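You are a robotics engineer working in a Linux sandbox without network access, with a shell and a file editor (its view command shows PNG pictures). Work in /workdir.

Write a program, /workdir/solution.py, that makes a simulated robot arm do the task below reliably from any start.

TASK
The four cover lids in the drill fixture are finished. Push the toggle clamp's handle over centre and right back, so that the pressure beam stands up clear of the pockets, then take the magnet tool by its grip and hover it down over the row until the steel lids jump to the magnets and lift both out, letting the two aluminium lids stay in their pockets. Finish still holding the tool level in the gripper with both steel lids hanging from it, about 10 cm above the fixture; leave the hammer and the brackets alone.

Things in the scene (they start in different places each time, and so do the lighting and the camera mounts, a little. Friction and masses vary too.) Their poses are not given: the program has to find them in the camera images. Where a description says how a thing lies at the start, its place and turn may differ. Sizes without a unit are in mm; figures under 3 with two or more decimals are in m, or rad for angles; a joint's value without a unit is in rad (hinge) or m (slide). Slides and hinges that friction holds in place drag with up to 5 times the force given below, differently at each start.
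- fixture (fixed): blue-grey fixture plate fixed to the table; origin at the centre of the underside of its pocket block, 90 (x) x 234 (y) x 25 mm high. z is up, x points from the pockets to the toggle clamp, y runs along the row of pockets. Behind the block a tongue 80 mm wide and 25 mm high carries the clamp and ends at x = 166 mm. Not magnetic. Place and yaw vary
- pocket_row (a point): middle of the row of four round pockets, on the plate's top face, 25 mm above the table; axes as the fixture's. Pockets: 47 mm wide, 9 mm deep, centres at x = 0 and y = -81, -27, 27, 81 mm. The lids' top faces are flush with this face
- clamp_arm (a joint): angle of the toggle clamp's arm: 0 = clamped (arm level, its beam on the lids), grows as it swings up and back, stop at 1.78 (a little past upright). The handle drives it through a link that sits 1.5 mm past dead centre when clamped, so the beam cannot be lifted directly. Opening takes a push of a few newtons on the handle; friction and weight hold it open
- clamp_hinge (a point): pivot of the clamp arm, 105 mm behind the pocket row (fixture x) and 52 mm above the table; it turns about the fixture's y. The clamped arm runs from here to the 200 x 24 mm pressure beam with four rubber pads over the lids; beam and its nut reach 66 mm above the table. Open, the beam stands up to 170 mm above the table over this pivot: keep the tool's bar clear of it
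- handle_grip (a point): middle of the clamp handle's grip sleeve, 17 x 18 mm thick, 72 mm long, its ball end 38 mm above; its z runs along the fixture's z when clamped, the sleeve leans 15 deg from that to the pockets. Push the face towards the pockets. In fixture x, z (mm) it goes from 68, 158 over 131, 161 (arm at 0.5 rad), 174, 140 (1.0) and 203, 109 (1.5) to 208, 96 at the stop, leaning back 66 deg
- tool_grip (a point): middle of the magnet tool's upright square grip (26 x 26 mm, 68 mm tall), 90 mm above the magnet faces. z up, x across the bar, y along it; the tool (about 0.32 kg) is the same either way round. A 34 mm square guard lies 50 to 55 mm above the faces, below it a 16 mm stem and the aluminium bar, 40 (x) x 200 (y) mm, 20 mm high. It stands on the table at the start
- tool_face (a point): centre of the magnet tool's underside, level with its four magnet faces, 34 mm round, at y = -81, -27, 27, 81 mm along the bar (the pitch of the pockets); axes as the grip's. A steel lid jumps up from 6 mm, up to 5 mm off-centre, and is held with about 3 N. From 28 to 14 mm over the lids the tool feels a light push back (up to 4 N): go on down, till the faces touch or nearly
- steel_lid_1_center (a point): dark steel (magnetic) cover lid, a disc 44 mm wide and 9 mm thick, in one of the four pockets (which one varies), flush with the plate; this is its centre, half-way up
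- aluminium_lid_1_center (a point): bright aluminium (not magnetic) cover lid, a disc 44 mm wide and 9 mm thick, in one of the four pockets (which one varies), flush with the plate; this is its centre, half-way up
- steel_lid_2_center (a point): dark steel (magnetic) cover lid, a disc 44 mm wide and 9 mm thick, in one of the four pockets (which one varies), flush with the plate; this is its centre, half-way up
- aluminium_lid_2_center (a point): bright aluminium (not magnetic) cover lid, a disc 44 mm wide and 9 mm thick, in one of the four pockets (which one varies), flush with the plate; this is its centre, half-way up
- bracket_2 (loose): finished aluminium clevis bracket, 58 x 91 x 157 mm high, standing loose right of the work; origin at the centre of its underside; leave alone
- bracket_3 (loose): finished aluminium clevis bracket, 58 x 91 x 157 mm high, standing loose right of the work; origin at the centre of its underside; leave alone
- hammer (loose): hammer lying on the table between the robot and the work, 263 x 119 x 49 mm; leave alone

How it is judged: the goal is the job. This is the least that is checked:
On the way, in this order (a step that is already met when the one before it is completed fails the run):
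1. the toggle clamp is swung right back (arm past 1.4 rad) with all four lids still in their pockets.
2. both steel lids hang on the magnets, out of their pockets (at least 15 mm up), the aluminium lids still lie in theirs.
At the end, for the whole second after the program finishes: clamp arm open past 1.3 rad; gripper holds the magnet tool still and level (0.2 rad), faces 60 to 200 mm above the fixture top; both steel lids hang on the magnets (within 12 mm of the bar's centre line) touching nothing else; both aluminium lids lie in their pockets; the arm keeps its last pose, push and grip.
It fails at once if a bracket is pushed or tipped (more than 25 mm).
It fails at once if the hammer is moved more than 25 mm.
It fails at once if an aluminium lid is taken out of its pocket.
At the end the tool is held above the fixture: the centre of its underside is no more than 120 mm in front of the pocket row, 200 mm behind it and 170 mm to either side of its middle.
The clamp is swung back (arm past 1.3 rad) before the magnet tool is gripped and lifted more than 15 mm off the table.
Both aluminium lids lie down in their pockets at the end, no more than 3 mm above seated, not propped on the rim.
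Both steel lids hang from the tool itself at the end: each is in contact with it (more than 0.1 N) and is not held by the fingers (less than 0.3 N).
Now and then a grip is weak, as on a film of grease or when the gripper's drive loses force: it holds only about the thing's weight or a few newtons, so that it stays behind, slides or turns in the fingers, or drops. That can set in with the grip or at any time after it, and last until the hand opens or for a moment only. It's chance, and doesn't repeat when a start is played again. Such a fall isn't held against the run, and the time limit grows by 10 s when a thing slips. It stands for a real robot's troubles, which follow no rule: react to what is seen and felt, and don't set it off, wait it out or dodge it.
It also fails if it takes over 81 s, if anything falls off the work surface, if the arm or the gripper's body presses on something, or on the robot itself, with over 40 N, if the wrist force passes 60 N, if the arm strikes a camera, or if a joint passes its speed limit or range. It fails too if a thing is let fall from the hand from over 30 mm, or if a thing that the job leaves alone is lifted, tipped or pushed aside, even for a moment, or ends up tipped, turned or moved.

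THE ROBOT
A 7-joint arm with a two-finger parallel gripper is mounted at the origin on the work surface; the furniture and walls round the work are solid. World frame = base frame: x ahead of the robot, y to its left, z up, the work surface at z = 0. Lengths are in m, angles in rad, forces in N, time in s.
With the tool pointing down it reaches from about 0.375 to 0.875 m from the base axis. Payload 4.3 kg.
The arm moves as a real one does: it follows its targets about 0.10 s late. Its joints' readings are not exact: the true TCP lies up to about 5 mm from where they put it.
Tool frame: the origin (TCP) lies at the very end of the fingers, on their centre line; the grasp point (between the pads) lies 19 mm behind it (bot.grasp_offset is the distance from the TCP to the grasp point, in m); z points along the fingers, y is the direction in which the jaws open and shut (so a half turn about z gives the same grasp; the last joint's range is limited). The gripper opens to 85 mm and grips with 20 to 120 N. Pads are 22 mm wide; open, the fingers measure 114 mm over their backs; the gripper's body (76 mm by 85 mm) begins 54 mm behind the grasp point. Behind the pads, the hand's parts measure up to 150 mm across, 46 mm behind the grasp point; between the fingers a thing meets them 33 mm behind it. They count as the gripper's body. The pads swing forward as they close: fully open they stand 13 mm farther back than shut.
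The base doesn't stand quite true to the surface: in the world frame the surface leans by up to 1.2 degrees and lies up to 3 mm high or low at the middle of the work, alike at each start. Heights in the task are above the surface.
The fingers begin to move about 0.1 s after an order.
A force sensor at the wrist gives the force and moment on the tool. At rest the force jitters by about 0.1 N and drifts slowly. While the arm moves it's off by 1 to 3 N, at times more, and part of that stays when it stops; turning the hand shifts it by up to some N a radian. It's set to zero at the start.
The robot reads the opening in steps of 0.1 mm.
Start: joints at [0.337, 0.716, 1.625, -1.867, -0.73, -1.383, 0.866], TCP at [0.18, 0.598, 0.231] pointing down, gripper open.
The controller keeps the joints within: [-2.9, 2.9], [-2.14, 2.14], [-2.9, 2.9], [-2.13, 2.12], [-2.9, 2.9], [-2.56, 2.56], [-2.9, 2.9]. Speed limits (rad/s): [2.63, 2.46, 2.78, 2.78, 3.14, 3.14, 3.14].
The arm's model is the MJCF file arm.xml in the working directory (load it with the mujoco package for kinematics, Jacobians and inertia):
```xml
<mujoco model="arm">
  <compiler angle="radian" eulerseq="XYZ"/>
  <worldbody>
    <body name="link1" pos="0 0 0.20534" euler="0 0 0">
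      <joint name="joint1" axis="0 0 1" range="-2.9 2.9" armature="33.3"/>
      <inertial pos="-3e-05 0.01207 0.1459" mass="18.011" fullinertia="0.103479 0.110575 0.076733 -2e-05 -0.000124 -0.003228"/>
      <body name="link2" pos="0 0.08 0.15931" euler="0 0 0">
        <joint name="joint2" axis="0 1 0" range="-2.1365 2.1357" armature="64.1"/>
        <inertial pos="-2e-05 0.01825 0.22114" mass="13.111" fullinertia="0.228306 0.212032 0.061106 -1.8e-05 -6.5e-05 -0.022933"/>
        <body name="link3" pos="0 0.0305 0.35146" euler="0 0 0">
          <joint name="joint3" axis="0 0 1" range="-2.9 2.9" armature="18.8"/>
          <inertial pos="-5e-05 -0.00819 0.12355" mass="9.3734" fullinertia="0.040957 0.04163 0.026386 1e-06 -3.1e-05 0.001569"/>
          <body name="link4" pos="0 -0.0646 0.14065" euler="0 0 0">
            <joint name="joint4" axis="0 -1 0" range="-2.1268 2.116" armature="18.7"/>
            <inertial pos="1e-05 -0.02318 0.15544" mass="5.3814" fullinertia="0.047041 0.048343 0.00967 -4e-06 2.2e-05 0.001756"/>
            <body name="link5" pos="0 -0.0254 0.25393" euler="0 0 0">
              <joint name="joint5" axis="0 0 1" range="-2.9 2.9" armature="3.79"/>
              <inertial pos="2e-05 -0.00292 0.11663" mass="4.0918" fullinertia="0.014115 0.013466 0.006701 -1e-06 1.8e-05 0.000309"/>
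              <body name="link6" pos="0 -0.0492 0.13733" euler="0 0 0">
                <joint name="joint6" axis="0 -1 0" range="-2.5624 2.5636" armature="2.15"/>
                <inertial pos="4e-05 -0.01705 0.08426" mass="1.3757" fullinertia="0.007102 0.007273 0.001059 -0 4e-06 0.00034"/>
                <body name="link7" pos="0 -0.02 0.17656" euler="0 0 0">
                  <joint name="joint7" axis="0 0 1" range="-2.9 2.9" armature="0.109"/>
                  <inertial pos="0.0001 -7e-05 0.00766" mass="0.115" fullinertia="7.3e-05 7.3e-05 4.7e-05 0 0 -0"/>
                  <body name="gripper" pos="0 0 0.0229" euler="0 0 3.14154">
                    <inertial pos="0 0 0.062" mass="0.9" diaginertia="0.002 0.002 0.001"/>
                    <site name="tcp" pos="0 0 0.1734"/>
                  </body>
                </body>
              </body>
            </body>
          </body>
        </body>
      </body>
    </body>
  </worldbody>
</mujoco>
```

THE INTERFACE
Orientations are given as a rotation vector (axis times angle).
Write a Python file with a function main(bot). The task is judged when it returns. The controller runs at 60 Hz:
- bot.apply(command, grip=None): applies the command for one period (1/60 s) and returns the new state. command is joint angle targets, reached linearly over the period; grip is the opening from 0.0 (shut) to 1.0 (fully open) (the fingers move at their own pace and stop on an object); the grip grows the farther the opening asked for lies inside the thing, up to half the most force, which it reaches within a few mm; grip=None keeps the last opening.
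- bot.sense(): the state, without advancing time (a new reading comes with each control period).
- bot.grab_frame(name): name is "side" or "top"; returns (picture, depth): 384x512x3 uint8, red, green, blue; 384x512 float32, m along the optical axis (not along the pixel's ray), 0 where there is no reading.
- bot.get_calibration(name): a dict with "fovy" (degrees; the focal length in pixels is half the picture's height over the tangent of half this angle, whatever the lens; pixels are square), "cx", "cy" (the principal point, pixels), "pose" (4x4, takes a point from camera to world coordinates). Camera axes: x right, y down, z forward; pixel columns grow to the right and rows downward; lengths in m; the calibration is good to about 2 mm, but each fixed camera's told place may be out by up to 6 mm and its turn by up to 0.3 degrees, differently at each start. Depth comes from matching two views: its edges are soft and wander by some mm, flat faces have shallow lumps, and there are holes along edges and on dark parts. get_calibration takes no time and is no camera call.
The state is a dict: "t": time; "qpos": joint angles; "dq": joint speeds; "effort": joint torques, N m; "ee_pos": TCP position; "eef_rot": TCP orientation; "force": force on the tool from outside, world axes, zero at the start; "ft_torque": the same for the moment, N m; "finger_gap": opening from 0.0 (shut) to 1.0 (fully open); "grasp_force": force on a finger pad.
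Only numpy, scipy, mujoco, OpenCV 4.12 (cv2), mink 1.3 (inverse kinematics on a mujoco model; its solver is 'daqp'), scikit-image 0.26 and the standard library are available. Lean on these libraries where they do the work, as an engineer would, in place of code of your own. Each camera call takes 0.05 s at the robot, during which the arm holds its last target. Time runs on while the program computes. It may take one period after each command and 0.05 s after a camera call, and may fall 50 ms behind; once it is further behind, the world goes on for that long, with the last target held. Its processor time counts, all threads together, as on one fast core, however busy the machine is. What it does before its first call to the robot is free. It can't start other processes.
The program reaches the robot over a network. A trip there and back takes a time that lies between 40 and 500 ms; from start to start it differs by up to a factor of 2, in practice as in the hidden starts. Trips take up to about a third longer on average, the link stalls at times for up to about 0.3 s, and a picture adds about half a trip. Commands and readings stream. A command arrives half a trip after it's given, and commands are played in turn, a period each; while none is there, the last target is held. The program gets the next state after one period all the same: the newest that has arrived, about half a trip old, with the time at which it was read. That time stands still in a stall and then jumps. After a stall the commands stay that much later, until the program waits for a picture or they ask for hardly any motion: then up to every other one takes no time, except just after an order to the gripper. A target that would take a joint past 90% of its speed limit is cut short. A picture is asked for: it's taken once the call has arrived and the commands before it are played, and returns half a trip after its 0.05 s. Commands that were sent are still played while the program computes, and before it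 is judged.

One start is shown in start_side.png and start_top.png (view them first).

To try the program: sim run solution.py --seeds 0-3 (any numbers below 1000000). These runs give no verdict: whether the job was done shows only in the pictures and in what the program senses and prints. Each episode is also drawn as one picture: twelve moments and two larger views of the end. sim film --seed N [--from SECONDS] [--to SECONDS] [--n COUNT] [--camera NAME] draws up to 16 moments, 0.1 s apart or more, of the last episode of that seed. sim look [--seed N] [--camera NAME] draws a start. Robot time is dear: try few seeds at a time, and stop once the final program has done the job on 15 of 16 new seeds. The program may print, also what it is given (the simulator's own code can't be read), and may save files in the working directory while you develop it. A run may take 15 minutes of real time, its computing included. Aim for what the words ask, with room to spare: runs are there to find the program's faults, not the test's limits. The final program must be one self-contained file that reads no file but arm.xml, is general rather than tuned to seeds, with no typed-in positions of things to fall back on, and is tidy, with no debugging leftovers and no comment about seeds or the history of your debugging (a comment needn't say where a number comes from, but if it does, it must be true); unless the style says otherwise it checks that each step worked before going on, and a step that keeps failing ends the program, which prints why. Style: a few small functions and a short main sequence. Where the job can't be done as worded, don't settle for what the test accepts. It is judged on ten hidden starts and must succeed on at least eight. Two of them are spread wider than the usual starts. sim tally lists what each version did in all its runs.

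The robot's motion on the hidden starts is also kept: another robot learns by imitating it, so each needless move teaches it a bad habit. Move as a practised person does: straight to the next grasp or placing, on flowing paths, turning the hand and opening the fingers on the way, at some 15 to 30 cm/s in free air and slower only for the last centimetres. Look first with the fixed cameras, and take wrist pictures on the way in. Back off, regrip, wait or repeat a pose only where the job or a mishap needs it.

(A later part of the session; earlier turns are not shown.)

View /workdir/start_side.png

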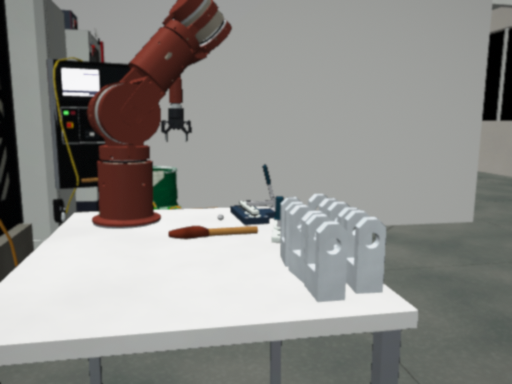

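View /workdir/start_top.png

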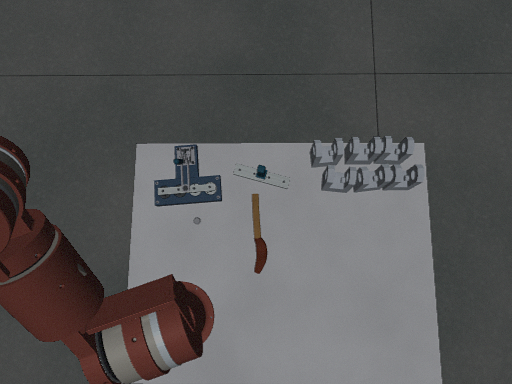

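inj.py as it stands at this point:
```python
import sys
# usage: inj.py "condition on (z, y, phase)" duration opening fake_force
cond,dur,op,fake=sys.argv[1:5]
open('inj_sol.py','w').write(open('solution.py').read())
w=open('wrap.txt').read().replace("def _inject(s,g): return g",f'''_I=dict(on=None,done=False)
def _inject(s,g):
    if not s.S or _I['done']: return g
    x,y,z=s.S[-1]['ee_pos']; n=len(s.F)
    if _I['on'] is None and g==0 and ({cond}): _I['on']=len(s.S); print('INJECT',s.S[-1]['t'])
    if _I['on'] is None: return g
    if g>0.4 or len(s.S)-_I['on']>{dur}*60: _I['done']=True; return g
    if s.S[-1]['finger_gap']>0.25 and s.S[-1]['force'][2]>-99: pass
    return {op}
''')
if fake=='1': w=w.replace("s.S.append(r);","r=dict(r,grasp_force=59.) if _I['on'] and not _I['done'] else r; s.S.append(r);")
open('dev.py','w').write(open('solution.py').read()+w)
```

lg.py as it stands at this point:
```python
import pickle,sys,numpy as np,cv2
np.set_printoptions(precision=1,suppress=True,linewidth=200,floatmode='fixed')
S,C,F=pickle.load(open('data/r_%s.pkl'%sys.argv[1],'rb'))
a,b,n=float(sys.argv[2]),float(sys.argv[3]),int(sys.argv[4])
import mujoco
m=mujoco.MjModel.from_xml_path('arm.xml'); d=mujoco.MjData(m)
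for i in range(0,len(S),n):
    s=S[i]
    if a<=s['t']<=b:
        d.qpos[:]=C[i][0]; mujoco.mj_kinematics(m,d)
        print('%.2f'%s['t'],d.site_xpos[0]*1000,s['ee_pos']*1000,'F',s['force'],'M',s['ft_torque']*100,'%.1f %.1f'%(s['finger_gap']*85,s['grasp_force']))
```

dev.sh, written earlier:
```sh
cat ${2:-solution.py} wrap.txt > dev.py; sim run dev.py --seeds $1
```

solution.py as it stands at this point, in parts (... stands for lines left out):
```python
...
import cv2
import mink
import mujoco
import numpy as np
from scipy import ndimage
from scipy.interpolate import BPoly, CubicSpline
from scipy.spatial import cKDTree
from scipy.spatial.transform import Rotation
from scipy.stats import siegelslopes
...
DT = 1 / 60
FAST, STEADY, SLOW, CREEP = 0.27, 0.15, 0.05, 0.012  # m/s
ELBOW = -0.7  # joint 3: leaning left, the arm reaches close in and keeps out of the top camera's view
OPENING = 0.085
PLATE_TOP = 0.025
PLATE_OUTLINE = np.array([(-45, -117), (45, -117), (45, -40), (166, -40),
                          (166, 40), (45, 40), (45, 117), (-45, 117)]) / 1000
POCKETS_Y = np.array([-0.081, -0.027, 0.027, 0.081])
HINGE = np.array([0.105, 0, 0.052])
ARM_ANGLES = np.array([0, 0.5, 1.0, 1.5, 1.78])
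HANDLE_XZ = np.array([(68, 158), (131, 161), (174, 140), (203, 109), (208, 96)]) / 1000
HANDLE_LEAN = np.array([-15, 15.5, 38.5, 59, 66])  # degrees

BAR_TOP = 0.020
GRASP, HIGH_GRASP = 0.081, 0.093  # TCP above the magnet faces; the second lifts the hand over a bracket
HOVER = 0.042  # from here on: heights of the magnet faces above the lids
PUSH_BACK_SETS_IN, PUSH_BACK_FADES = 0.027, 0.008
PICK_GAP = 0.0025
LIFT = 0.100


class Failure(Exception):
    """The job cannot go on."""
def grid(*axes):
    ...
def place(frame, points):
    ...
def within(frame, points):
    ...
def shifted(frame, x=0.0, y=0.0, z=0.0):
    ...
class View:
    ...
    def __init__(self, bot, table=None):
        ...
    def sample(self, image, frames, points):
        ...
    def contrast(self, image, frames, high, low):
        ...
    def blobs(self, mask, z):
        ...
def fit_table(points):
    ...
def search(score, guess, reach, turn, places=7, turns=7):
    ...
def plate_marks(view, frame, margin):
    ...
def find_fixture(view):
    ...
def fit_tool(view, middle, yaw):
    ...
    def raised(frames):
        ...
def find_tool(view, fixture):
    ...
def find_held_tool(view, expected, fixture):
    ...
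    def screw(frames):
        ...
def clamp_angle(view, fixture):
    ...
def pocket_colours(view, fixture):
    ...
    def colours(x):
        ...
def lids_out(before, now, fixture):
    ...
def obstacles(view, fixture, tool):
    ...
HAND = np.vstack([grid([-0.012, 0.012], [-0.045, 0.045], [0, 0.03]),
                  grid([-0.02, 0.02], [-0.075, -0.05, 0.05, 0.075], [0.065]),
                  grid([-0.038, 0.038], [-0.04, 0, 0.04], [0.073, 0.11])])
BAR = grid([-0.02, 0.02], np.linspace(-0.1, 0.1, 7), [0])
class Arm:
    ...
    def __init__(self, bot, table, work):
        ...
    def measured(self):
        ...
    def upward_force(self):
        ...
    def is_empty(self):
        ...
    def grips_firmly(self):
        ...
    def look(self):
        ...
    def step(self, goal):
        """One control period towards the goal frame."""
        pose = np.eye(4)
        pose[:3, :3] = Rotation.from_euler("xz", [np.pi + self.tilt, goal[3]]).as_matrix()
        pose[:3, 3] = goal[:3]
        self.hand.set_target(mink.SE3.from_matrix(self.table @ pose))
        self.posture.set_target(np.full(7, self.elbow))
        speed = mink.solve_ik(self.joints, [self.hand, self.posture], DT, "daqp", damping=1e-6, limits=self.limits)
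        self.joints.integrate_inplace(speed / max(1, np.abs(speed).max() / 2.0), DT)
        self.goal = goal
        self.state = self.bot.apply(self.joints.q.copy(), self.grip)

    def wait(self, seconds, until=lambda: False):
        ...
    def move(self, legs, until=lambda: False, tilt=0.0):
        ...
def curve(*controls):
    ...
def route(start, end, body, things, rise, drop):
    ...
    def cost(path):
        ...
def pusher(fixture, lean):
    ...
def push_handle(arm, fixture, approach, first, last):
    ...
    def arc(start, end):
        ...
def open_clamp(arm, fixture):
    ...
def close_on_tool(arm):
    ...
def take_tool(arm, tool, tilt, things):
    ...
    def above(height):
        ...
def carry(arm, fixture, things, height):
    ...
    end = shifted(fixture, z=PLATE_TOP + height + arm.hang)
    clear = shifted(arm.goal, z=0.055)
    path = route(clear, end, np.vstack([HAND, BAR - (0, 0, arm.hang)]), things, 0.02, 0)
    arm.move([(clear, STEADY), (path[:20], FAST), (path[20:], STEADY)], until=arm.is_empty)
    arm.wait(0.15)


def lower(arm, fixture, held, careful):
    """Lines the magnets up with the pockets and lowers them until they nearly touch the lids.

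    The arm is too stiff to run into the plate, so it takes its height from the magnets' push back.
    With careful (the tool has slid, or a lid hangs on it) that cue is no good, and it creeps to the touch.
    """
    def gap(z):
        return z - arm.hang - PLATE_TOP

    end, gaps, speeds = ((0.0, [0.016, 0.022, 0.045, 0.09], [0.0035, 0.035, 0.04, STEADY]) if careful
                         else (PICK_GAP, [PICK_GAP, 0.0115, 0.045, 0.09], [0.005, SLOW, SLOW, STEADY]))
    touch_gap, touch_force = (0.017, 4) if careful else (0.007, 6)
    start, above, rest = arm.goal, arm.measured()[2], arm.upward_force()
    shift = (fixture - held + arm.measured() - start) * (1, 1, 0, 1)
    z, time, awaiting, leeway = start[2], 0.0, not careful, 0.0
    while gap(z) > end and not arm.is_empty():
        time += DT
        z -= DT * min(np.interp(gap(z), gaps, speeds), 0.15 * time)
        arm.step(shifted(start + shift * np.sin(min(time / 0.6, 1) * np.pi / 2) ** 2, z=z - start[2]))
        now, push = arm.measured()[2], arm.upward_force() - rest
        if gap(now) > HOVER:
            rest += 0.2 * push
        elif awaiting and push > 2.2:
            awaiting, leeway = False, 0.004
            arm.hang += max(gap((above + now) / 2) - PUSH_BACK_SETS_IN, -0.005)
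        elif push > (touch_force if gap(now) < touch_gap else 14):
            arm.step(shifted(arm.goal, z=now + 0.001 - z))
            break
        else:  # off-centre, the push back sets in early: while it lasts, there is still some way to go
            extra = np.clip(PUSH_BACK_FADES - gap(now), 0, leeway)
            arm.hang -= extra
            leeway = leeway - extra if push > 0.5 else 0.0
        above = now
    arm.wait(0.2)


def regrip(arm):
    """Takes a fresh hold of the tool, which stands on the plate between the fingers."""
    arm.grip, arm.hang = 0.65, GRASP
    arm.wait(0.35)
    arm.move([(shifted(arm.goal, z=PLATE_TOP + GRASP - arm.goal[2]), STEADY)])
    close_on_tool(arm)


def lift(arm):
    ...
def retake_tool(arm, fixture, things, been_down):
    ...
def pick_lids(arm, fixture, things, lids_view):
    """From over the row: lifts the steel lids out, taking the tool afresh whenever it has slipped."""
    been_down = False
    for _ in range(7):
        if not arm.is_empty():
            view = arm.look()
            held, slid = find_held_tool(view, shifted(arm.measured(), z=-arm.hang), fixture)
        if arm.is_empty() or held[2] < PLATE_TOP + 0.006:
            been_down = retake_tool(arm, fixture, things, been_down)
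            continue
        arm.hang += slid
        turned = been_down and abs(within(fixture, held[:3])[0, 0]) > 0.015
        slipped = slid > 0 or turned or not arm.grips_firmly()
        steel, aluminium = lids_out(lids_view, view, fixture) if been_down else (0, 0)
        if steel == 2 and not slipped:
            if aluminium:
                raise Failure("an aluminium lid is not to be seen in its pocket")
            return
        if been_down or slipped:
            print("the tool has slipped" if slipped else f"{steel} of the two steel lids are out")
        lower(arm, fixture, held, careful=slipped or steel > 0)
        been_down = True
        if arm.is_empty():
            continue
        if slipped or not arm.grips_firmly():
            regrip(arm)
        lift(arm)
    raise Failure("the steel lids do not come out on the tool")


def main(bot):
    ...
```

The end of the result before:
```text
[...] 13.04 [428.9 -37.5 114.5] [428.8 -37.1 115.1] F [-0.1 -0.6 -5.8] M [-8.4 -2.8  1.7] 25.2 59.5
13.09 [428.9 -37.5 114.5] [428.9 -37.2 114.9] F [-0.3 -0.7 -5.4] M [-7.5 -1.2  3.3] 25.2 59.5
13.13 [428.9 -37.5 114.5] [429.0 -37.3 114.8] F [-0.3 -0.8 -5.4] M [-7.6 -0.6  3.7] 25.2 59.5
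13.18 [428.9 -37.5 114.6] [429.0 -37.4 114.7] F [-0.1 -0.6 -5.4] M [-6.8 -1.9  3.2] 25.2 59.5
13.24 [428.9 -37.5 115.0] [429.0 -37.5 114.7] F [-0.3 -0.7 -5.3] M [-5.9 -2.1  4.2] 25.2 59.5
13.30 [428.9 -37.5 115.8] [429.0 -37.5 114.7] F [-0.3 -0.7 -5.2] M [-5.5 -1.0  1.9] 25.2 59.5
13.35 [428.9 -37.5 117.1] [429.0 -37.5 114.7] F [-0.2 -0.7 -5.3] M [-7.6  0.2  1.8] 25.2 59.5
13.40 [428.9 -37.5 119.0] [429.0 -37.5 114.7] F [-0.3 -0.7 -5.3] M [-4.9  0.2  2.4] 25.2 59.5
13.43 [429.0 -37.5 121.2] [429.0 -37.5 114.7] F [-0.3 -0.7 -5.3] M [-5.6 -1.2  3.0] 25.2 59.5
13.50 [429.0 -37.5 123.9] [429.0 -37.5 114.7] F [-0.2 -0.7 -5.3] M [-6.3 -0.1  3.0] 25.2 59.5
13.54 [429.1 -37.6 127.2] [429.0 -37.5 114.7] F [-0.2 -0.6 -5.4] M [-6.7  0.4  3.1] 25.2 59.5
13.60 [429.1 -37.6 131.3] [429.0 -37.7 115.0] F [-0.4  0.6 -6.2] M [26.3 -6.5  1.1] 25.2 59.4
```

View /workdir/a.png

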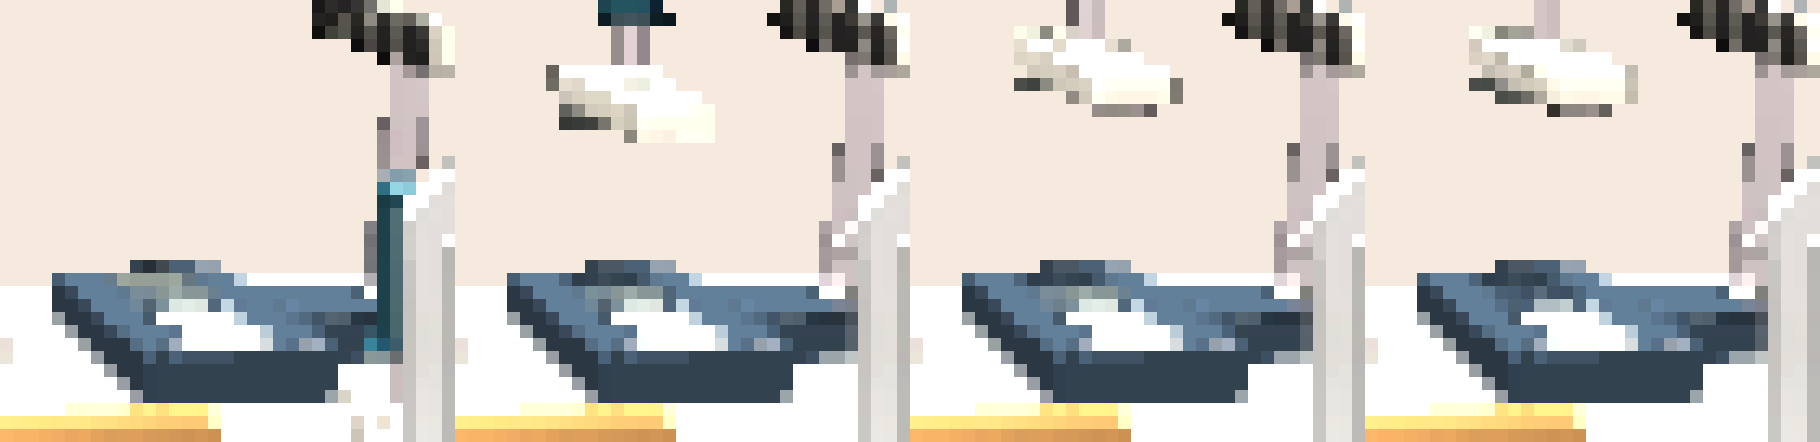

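```bash
cd /workdir; python - <<'E'
s=open('solution.py').read()
s=s.replace("PUSH_BACK_SETS_IN, PUSH_BACK_FADES = 0.027, 0.008","PUSH_BACK_SETS_IN, PUSH_BACK_FADES = 0.0285, 0.0088")
a=s.index("def lower("); b=s.index("def regrip(")
s=s[:a]+'''def lower(arm, shift, careful):
    """Lowers the magnets until they nearly touch the lids, lining them up by the shift on the way.

    The arm is too stiff to run into the plate, so it takes its height from the magnets' push back.
    With careful (the tool has slid, or a lid hangs on it) that cue is no good, and it creeps to the touch.
    """
    def gap(z):
        return z - arm.hang - PLATE_TOP

    end, gaps, speeds = ((0.0, [0.016, 0.022, 0.045, 0.09], [0.0035, 0.035, 0.04, STEADY]) if careful
                         else (PICK_GAP, [PICK_GAP, 0.0115, 0.045, 0.09], [0.005, SLOW, SLOW, STEADY]))
    start, above, rest = arm.goal, arm.measured()[2], arm.upward_force()
    z, time, awaiting, leeway, least = start[2], 0.0, not careful, 0.0, np.inf
    while (gap(z) > end or leeway > 0) and not arm.is_empty():
        time += DT
        if gap(z) > end:
            z -= DT * min(np.interp(gap(z), gaps, speeds), 0.15 * time)
        arm.step(shifted(start + shift * np.sin(min(time / 0.6, 1) * np.pi / 2) ** 2, z=z - start[2]))
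        now, push = arm.measured()[2], arm.upward_force() - rest
        least = min(least, push) if gap(now) < 0.016 else np.inf
        if push > min(least + 6, 14):  # it has touched
            arm.step(shifted(arm.goal, z=now + 0.001 - z))
            break
        if gap(now) > HOVER:
            rest += 0.2 * push
        elif awaiting and push > 2.2:
            awaiting, leeway = False, 0.005 + above - now
            arm.hang += max(gap(above) - PUSH_BACK_SETS_IN, -0.005)
        else:  # off-centre, the push back sets in early: while it lasts, there is still some way to go
            extra = np.clip(PUSH_BACK_FADES - gap(now), 0, leeway)
            arm.hang -= extra
            leeway = leeway - extra if push > 0.5 else 0.0
        above = now
    arm.wait(0.2)


'''+s[b:]
s=s.replace('''        lower(arm, fixture, held, careful=slipped or steel > 0)
''','''        shift = (fixture - held + arm.measured() - arm.goal) * (1, 1, 0, 1)
        if steel and np.linalg.norm(shift[:2]) < 0.005:
            shift[:] = 0  # a hanging lid fits its pocket only the way it came out
        lower(arm, shift, careful=slipped or steel > 0)
''')
open('solution.py','w').write(s)
t=s.replace("[np.pi + self.tilt, goal[3]]","[np.pi + self.tilt + 0.02, goal[3]]").replace("        lower(arm, shift,","        globals()['PICK_GAP'] = 0.0025 if been_down else 0.0058\n        lower(arm, shift,")
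open('one.py','w').write(t)
E
f(){ grep -v 'drawn\|printed\|find_fixture\|1 run\|clamp_a' | sed 's/(forces smoothed.*limit)//'; }
sh dev.sh 206 one.py | f; sh dev.sh 210 one.py | f
python inj.py "n==2 and y>-0.25 and z>0.13" 0.06 0.308 1; sim run dev.py --seeds 37 | f
```

```text
seed 206: ran (16.67 s, 0.08 s of it while the program computed)
  peaks : {'wrist_N': 6.92, 'joint_speed': 0.5}
    log 59693
       find_tool (array([ 0.5288, -0.3706,  0.    ,  0.4012]), 0.0)
       find_held_tool [-0.9, 1.1, 68.9, 'dyaw', 0.017, 'yaw', 0.02, 'slid', 0.0]
       lower (0.0852, 13.3167)
       find_held_tool [2.2, -0.5, 125.3, 'dyaw', 0.015, 'yaw', -0.001, 'slid', 0.0]
    done: the tool is held over the fixture and both steel lids are out of their pockets
seed 210: ran (16.55 s, 0.09 s of it while the program computed)
  peaks : {'wrist_N': 7.45, 'joint_speed': 0.48}
    log 52833
       find_tool (array([ 0.4776, -0.3004,  0.    , -0.1389]), 0.0)
       find_held_tool [-1.8, -10.3, 68.2, 'dyaw', 0.013, 'yaw', 0.015, 'slid', 0.0]
       lower (0.0842, 13.1333)
       find_held_tool [1.0, -0.6, 125.0, 'dyaw', 0.015, 'yaw', 0.001, 'slid', 0.0]
    done: the tool is held over the fixture and both steel lids are out of their pockets
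seed 37: ran (22.27 s, 0.09 s of it while the program computed)
  peaks : {'wrist_N': 7.92, 'joint_speed': 0.52}
    log 55825
       find_tool (array([ 0.3713, -0.3774,  0.    , -0.5628]), 0.0)
    INJECT 11.3
       find_held_tool [0.1, 1.9, 46.1, 'dyaw', 0.019, 'yaw', 0.017, 'slid', 0.021]
    the tool has slipped
       lower (0.105, 16.8833)
       find_held_tool [1.2, -1.7, 125.5, 'dyaw', 0.013, 'yaw', -0.006, 'slid', 0.0]
    done: the tool is held over the fixture and both steel lids are out of their pockets
```

```bash
cd /workdir; f(){ grep -v 'drawn\|printed\|find_fixture\|1 run\|clamp_a' | sed 's/(forces smoothed.*limit)//'; }
sed -i 's/else 0.0058/else 0.0078/' one.py; sh dev.sh 206 one.py | f
```

```text
seed 206: ran (16.63 s, 0.09 s of it while the program computed)
  peaks : {'wrist_N': 6.92, 'joint_speed': 0.5}
    log 59693
       find_tool (array([ 0.5288, -0.3706,  0.    ,  0.4012]), 0.0)
       find_held_tool [-1.3, -0.5, 69.1, 'dyaw', 0.011, 'yaw', 0.014, 'slid', 0.0]
       lower (0.0845, 13.2667)
       find_held_tool [2.2, -0.5, 125.5, 'dyaw', 0.011, 'yaw', 0.0, 'slid', 0.0]
    done: the tool is held over the fixture and both steel lids are out of their pockets
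```

```bash
cd /workdir; f(){ grep -v 'drawn\|printed\|find_fixture\|1 run\|clamp_a' | sed 's/(forces smoothed.*limit)//'; }
sed -i "s/else 0.0078/else 0.0085; globals()['PUSH_BACK_FADES'] = 0.0088 if been_down else 0.0; globals()['PUSH_BACK_SETS_IN'] = 0.0285/; s/while (gap(z) > end or leeway > 0)/while (gap(z) > end or (leeway > 0 and PUSH_BACK_FADES))/" one.py; sh dev.sh 206 one.py | f; python lg.py 59693 12.6 13.6 4 | cut -c1-110
```

```text
seed 206: ran (16.43 s, 0.1 s of it while the program computed)
  peaks : {'wrist_N': 6.92, 'joint_speed': 0.5}
    log 59693
       find_tool (array([ 0.5288, -0.3706,  0.    ,  0.4012]), 0.0)
       find_held_tool [-0.8, 0.8, 68.8, 'dyaw', 0.018, 'yaw', 0.022, 'slid', 0.0]
       lower (0.0844, 13.1)
       find_held_tool [1.7, -0.9, 125.1, 'dyaw', 0.007, 'yaw', -0.011, 'slid', 0.0]
    done: the tool is held over the fixture and both steel lids are out of their pockets
12.63 [426.2 -61.9 126.4] [426.0 -61.4 139.7] F [ 0.2  0.6 -4.4] M [ -5.0 -16.3   5.9] 25.2 59.0
12.70 [426.2 -61.9 123.0] [426.3 -61.8 136.0] F [0.5 0.6 1.7] M [ 3.7 -1.2  2.4] 25.2 59.7
12.77 [426.1 -61.9 119.8] [426.1 -62.1 132.8] F [0.4 0.3 0.3] M [  3.2 -11.4   1.7] 25.2 59.4
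12.85 [426.1 -61.8 118.2] [425.9 -62.3 129.7] F [0.5 0.1 0.2] M [-1.7 -7.9  0.6] 25.2 59.7
12.91 [426.1 -61.8 117.8] [426.2 -62.1 127.3] F [-0.2  0.1  1.8] M [-2.2 -3.4  2.2] 25.2 59.7
12.98 [426.1 -61.8 117.8] [426.4 -61.7 123.9] F [ 0.0  0.9 -0.1] M [-0.7 -2.5  4.3] 25.2 59.6
13.05 [426.1 -61.8 117.8] [426.2 -61.5 120.6] F [ 0.4  0.7 -2.9] M [ 1.7 -4.5  2.7] 25.2 59.4
13.11 [426.1 -61.8 117.8] [425.7 -61.6 118.2] F [ 1.1  0.8 -4.5] M [  6.2 -14.9   0.1] 25.2 59.2
13.18 [426.1 -61.8 117.8] [425.1 -61.9 116.6] F [ 0.5  0.1 -5.6] M [  1.6 -12.5   1.7] 25.2 59.1
13.24 [426.1 -61.8 118.0] [425.1 -61.9 116.5] F [ 0.2  0.3 -5.5] M [-1.9 -8.0  1.9] 25.2 58.9
13.30 [426.1 -61.8 118.8] [425.1 -61.9 116.5] F [ 0.2  0.3 -5.7] M [-1.8 -9.1  2.6] 25.2 58.9
13.37 [426.1 -61.9 120.5] [425.1 -61.9 116.5] F [ 0.2  0.4 -5.7] M [-2.3 -6.2  2.0] 25.2 58.9
13.43 [426.2 -61.9 123.0] [425.1 -61.9 116.6] F [ 0.1  0.5 -5.9] M [ 0.7 -6.0  2.5] 25.2 58.9
13.52 [426.2 -61.9 126.3] [425.3 -61.8 117.0] F [ 0.3  0.7 -6.0] M [-1.7 -2.7  2.4] 25.2 58.9
13.58 [426.3 -62.0 130.5] [425.8 -61.6 117.8] F [ 0.1  1.0 -6.1] M [ 4.6 -2.8  1.4] 25.2 58.9
```

```bash
cd /workdir; f(){ grep -v 'drawn\|printed\|find_fixture\|1 run\|clamp_a' | sed 's/(forces smoothed.*limit)//'; }
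sed -i "s/else 0.0085/else 0.0098/" one.py; sh dev.sh 206 one.py | f
```

```text
seed 206: ran (24.96 s, 0.09 s of it while the program computed)
  peaks : {'wrist_N': 7.05, 'joint_speed': 0.5}
    log 59693
       find_tool (array([ 0.5288, -0.3706,  0.    ,  0.4012]), 0.0)
       find_held_tool [-1.3, 0.8, 69.1, 'dyaw', 0.014, 'yaw', 0.017, 'slid', 0.0]
       lower (0.0853, 13.0167)
       find_held_tool [2.2, -0.3, 125.0, 'dyaw', 0.013, 'yaw', -0.001, 'slid', 0.0]
    1 of the two steel lids are out
       lower (0.0853, 21.5167)
       find_held_tool [3.7, -0.4, 125.1, 'dyaw', 0.012, 'yaw', -0.003, 'slid', 0.0]
    done: the tool is held over the fixture and both steel lids are out of their pockets
```

```bash
cd /workdir; awk 'length>120' solution.py; grep -n -i 'seed\|debug' solution.py; g(){ grep -v 'printed\|drawn' | sed 's/(forces smoothed.*limit)//' | tr '\n' ' ' | sed 's/seed /\nseed /g; s/  */ /g'; }; for r in 300-307 308-315; do sim run solution.py --seeds $r | g; done
python - <<'E'
import cv2,glob,numpy as np
L=[]
for s in range(300,316):
    f=glob.glob('pics/film_*_%d.png'%s)
    if not f: continue
    im=cv2.imread(f[-1]); 
    x=np.hstack([cv2.resize(im[790:950,130:300],(255,240),interpolation=cv2.INTER_CUBIC),cv2.resize(im[820:940,850:970],(240,240),interpolation=cv2.INTER_CUBIC)])
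    cv2.putText(x,str(s),(5,20),0,.7,(0,255,255),2); L.append(x)
while len(L)%4: L.append(L[0]*0)
cv2.imwrite('a.png',np.vstack([np.hstack(L[i:i+4]) for i in range(0,len(L),4)]))
E
sim tally | tail -8
```

View /workdir/a.png

```text

seed 300: ran (16.03 s, 0.16 s of it while the program computed) peaks : {'wrist_N': 7.4, 'joint_speed': 0.39} done: the tool is held over the fixture and both steel lids are out of their pockets 
seed 301: ran (26.39 s, 0.1 s of it while the program computed) peaks : {'wrist_N': 7.19, 'joint_speed': 0.48} the tool has slipped done: the tool is held over the fixture and both steel lids are out of their pockets 
seed 302: ran (17.91 s, 0.15 s of it while the program computed) peaks : {'wrist_N': 7.37, 'joint_speed': 0.45} done: the tool is held over the fixture and both steel lids are out of their pockets 
seed 303: ran (16.03 s, 0.15 s of it while the program computed) peaks : {'wrist_N': 7.25, 'joint_speed': 0.46} done: the tool is held over the fixture and both steel lids are out of their pockets 
seed 304: ran (17.35 s, 0.13 s of it while the program computed) peaks : {'wrist_N': 7.17, 'joint_speed': 0.44} done: the tool is held over the fixture and both steel lids are out of their pockets 
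seed 305: ran (17.18 s, 0.13 s of it while the program computed) peaks : {'wrist_N': 6.83, 'joint_speed': 0.38} done: the tool is held over the fixture and both steel lids are out of their pockets 
seed 306: ran (16.82 s, 0.15 s of it while the program computed) peaks : {'wrist_N': 7.58, 'joint_speed': 0.44} done: the tool is held over the fixture and both steel lids are out of their pockets 
seed 307: ran (16.81 s, 0.1 s of it while the program computed) peaks : {'wrist_N': 6.62, 'joint_speed': 0.44} done: the tool is held over the fixture and both steel lids are out of their pockets 8 run 
seed 308: ran (16.97 s, 0.14 s of it while the program computed) peaks : {'wrist_N': 7.62, 'joint_speed': 0.4} done: the tool is held over the fixture and both steel lids are out of their pockets 
seed 309: ran (16.67 s, 0.14 s of it while the program computed) peaks : {'wrist_N': 6.15, 'joint_speed': 0.38} done: the tool is held over the fixture and both steel lids are out of their pockets 
seed 310: ran (16.73 s, 0.15 s of it while the program computed) peaks : {'wrist_N': 7.76, 'joint_speed': 0.49} done: the tool is held over the fixture and both steel lids are out of their pockets 
seed 311: ran (16.11 s, 0.16 s of it while the program computed) peaks : {'wrist_N': 7.0, 'joint_speed': 0.41} done: the tool is held over the fixture and both steel lids are out of their pockets 
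seed 312: ran (17.06 s, 0.13 s of it while the program computed) peaks : {'wrist_N': 7.87, 'joint_speed': 0.45} done: the tool is held over the fixture and both steel lids are out of their pockets 
seed 313: ran (16.54 s, 0.12 s of it while the program computed) peaks : {'wrist_N': 6.6, 'joint_speed': 0.41} done: the tool is held over the fixture and both steel lids are out of their pockets 
seed 314: ran (15.85 s, 0.15 s of it while the program computed) peaks : {'wrist_N': 6.34, 'joint_speed': 0.4} done: the tool is held over the fixture and both steel lids are out of their pockets 
seed 315: ran (16.04 s, 0.16 s of it while the program computed) peaks : {'wrist_N': 7.19, 'joint_speed': 0.47} done: the tool is held over the fixture and both steel lids are out of their pockets 8 run version 27, solution.py: 19 runs, on seeds 105,110,113,200-215; peak wrist force 20 N, highest fall 6 mm, largest shift of a thing to be left alone 0 mm
version 28, dev.py: 1 runs, on seeds 210; peak wrist force 8 N, highest fall 0 mm, largest shift of a thing to be left alone 0 mm
version 29, dev.py: 2 runs, on seeds 206,210; peak wrist force 8 N, highest fall 0 mm, largest shift of a thing to be left alone 0 mm
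version 30, dev.py: 1 runs, on seeds 37; peak wrist force 8 N, highest fall 8 mm, largest shift of a thing to be left alone 3 mm
version 31, dev.py: 1 runs, on seeds 206; peak wrist force 7 N, highest fall 0 mm, largest shift of a thing to be left alone 0 mm
version 32, dev.py: 1 runs, on seeds 206; peak wrist force 7 N, highest fall 0 mm, largest shift of a thing to be left alone 0 mm
version 33, dev.py: 1 runs, on seeds 206; peak wrist force 7 N, highest fall 0 mm, largest shift of a thing to be left alone 0 mm
version 34, solution.py as it stands: 16 runs, on seeds 300-315; peak wrist force 8 N, highest fall 0 mm, largest shift of a thing to be left alone 0 mm
```

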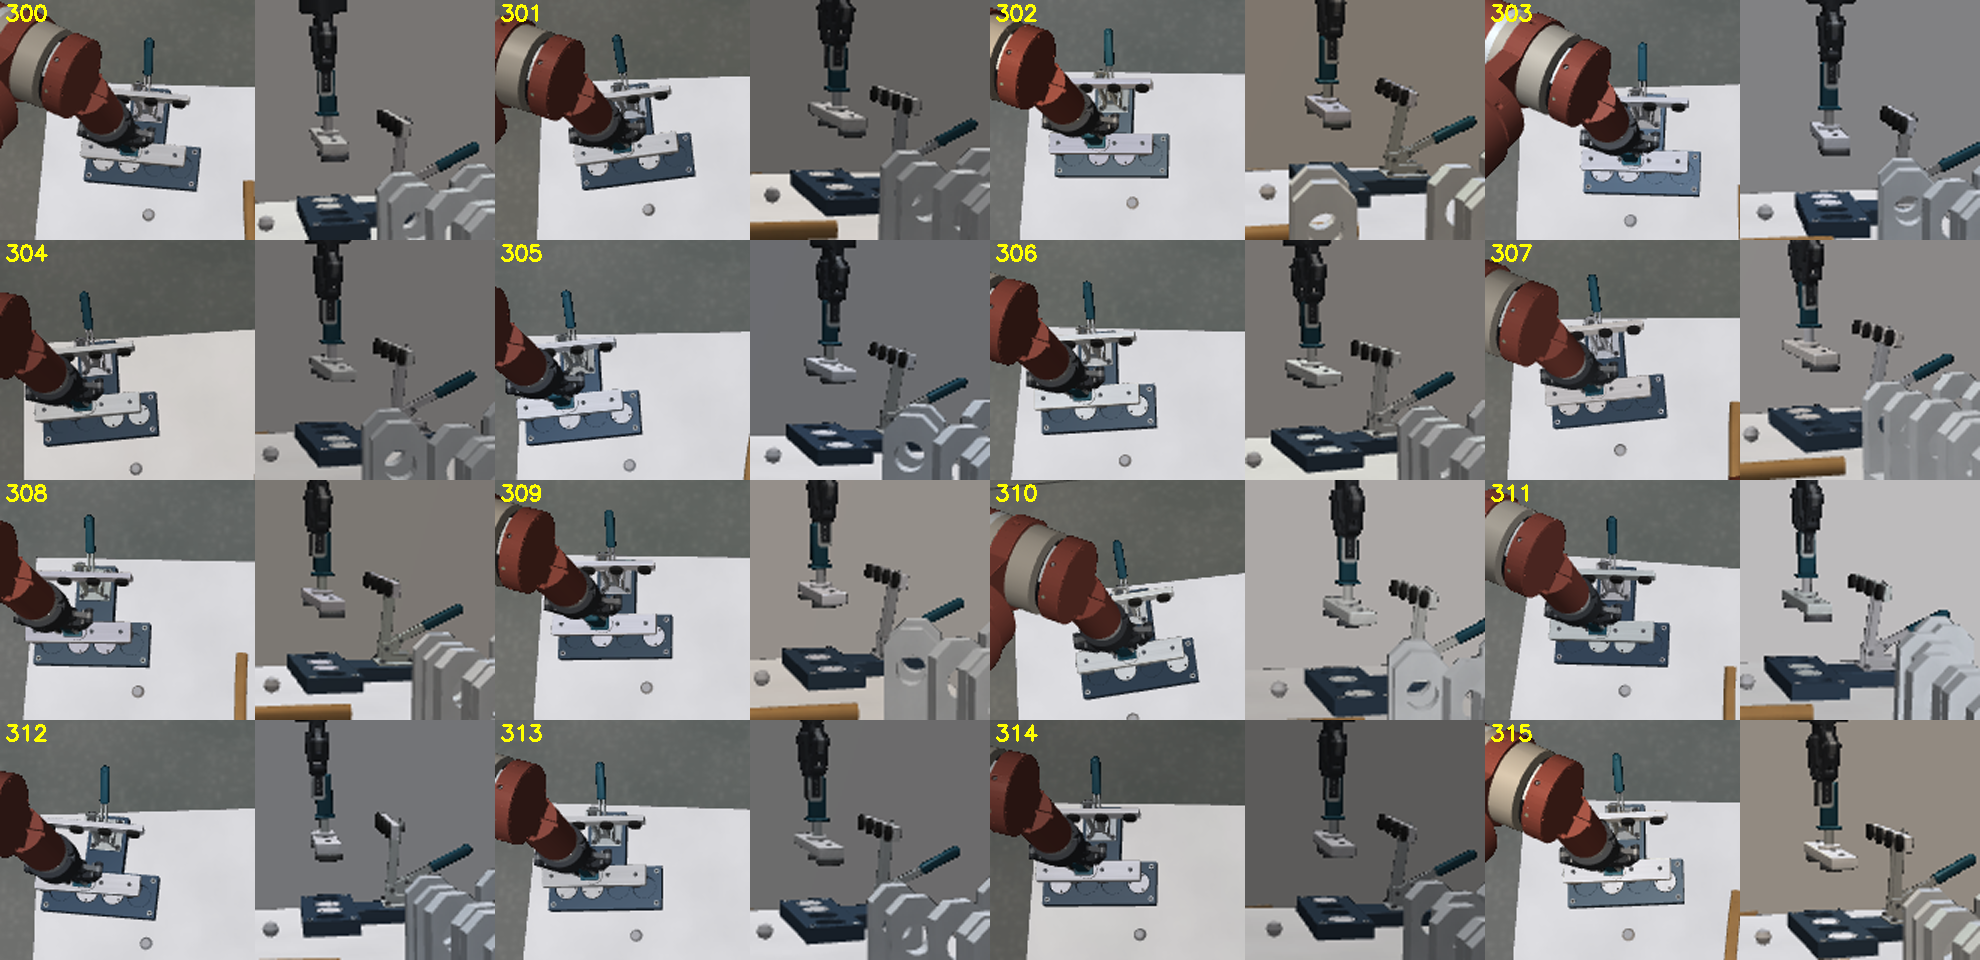

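```bash
cd /workdir; sim tally | cut -c1-200; sim film --seed 301 --from 9 --to 24 --n 16 --camera side; rm -f one.py miss.py short.py inj_sol.py; cp $(ls -t pics/*.png | head -1) last.png
```

View /workdir/last.png

```text
versions 1-22: 47 runs
version 23, dev.py: 1 runs, on seeds 32; peak wrist force 7 N, highest fall 32 mm, largest shift of a thing to be left alone 0 mm
version 24, dev.py: 1 runs, on seeds 37; peak wrist force 30 N, highest fall 6 mm, largest shift of a thing to be left alone 2 mm
version 25, solution.py: 16 runs, on seeds 100-115; peak wrist force 15 N, highest fall 14 mm, largest shift of a thing to be left alone 0 mm
version 26, dev.py: 3 runs, on seeds 105,110,113; peak wrist force 8 N, highest fall 7 mm, largest shift of a thing to be left alone 0 mm
version 27, solution.py: 19 runs, on seeds 105,110,113,200-215; peak wrist force 20 N, highest fall 6 mm, largest shift of a thing to be left alone 0 mm
version 28, dev.py: 1 runs, on seeds 210; peak wrist force 8 N, highest fall 0 mm, largest shift of a thing to be left alone 0 mm
version 29, dev.py: 2 runs, on seeds 206,210; peak wrist force 8 N, highest fall 0 mm, largest shift of a thing to be left alone 0 mm
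version 30, dev.py: 1 runs, on seeds 37; peak wrist force 8 N, highest fall 8 mm, largest shift of a thing to be left alone 3 mm
version 31, dev.py: 1 runs, on seeds 206; peak wrist force 7 N, highest fall 0 mm, largest shift of a thing to be left alone 0 mm
version 32, dev.py: 1 runs, on seeds 206; peak wrist force 7 N, highest fall 0 mm, largest shift of a thing to be left alone 0 mm
version 33, dev.py: 1 runs, on seeds 206; peak wrist force 7 N, highest fall 0 mm, largest shift of a thing to be left alone 0 mm
version 34, solution.py as it stands: 16 runs, on seeds 300-315; peak wrist force 8 N, highest fall 0 mm, largest shift of a thing to be left alone 0 mm
picture: /workdir/pics/part_0_301.png
```

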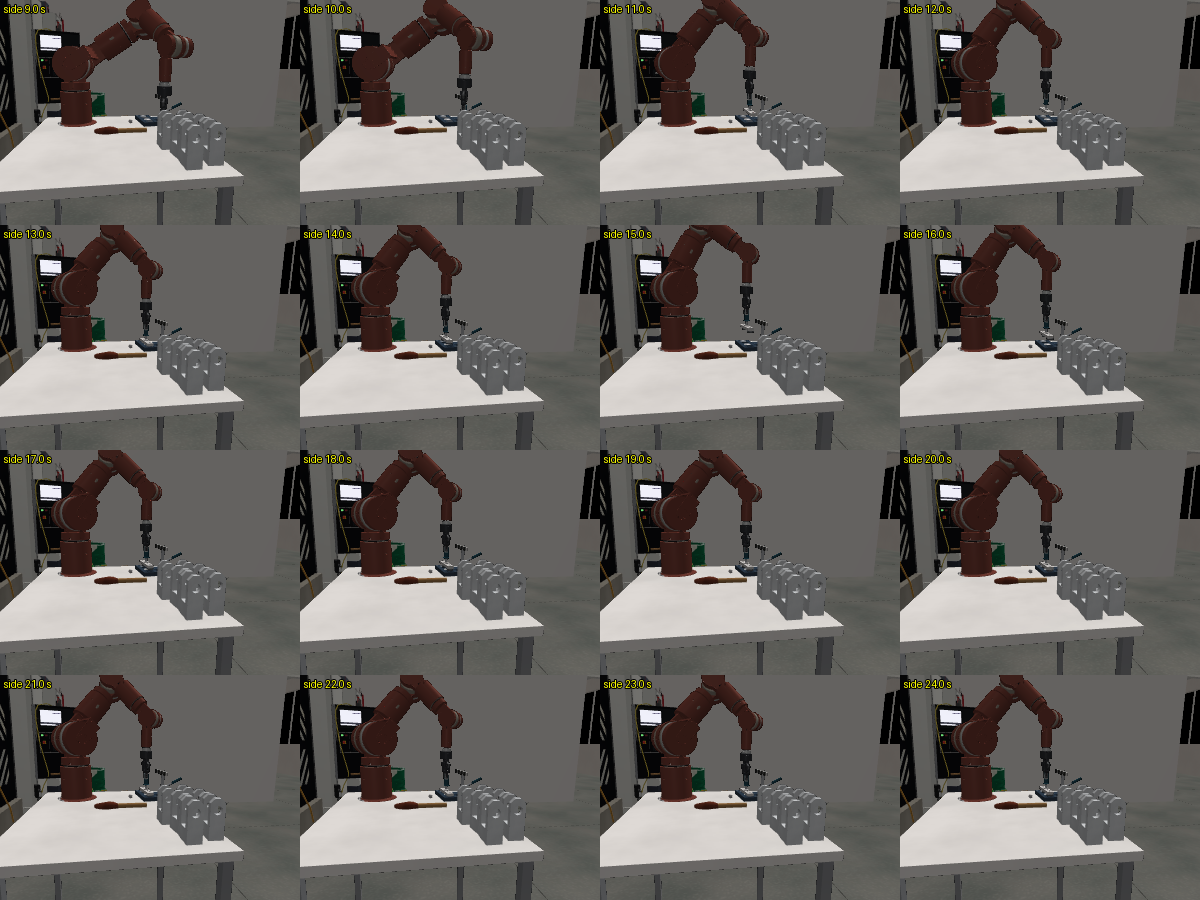

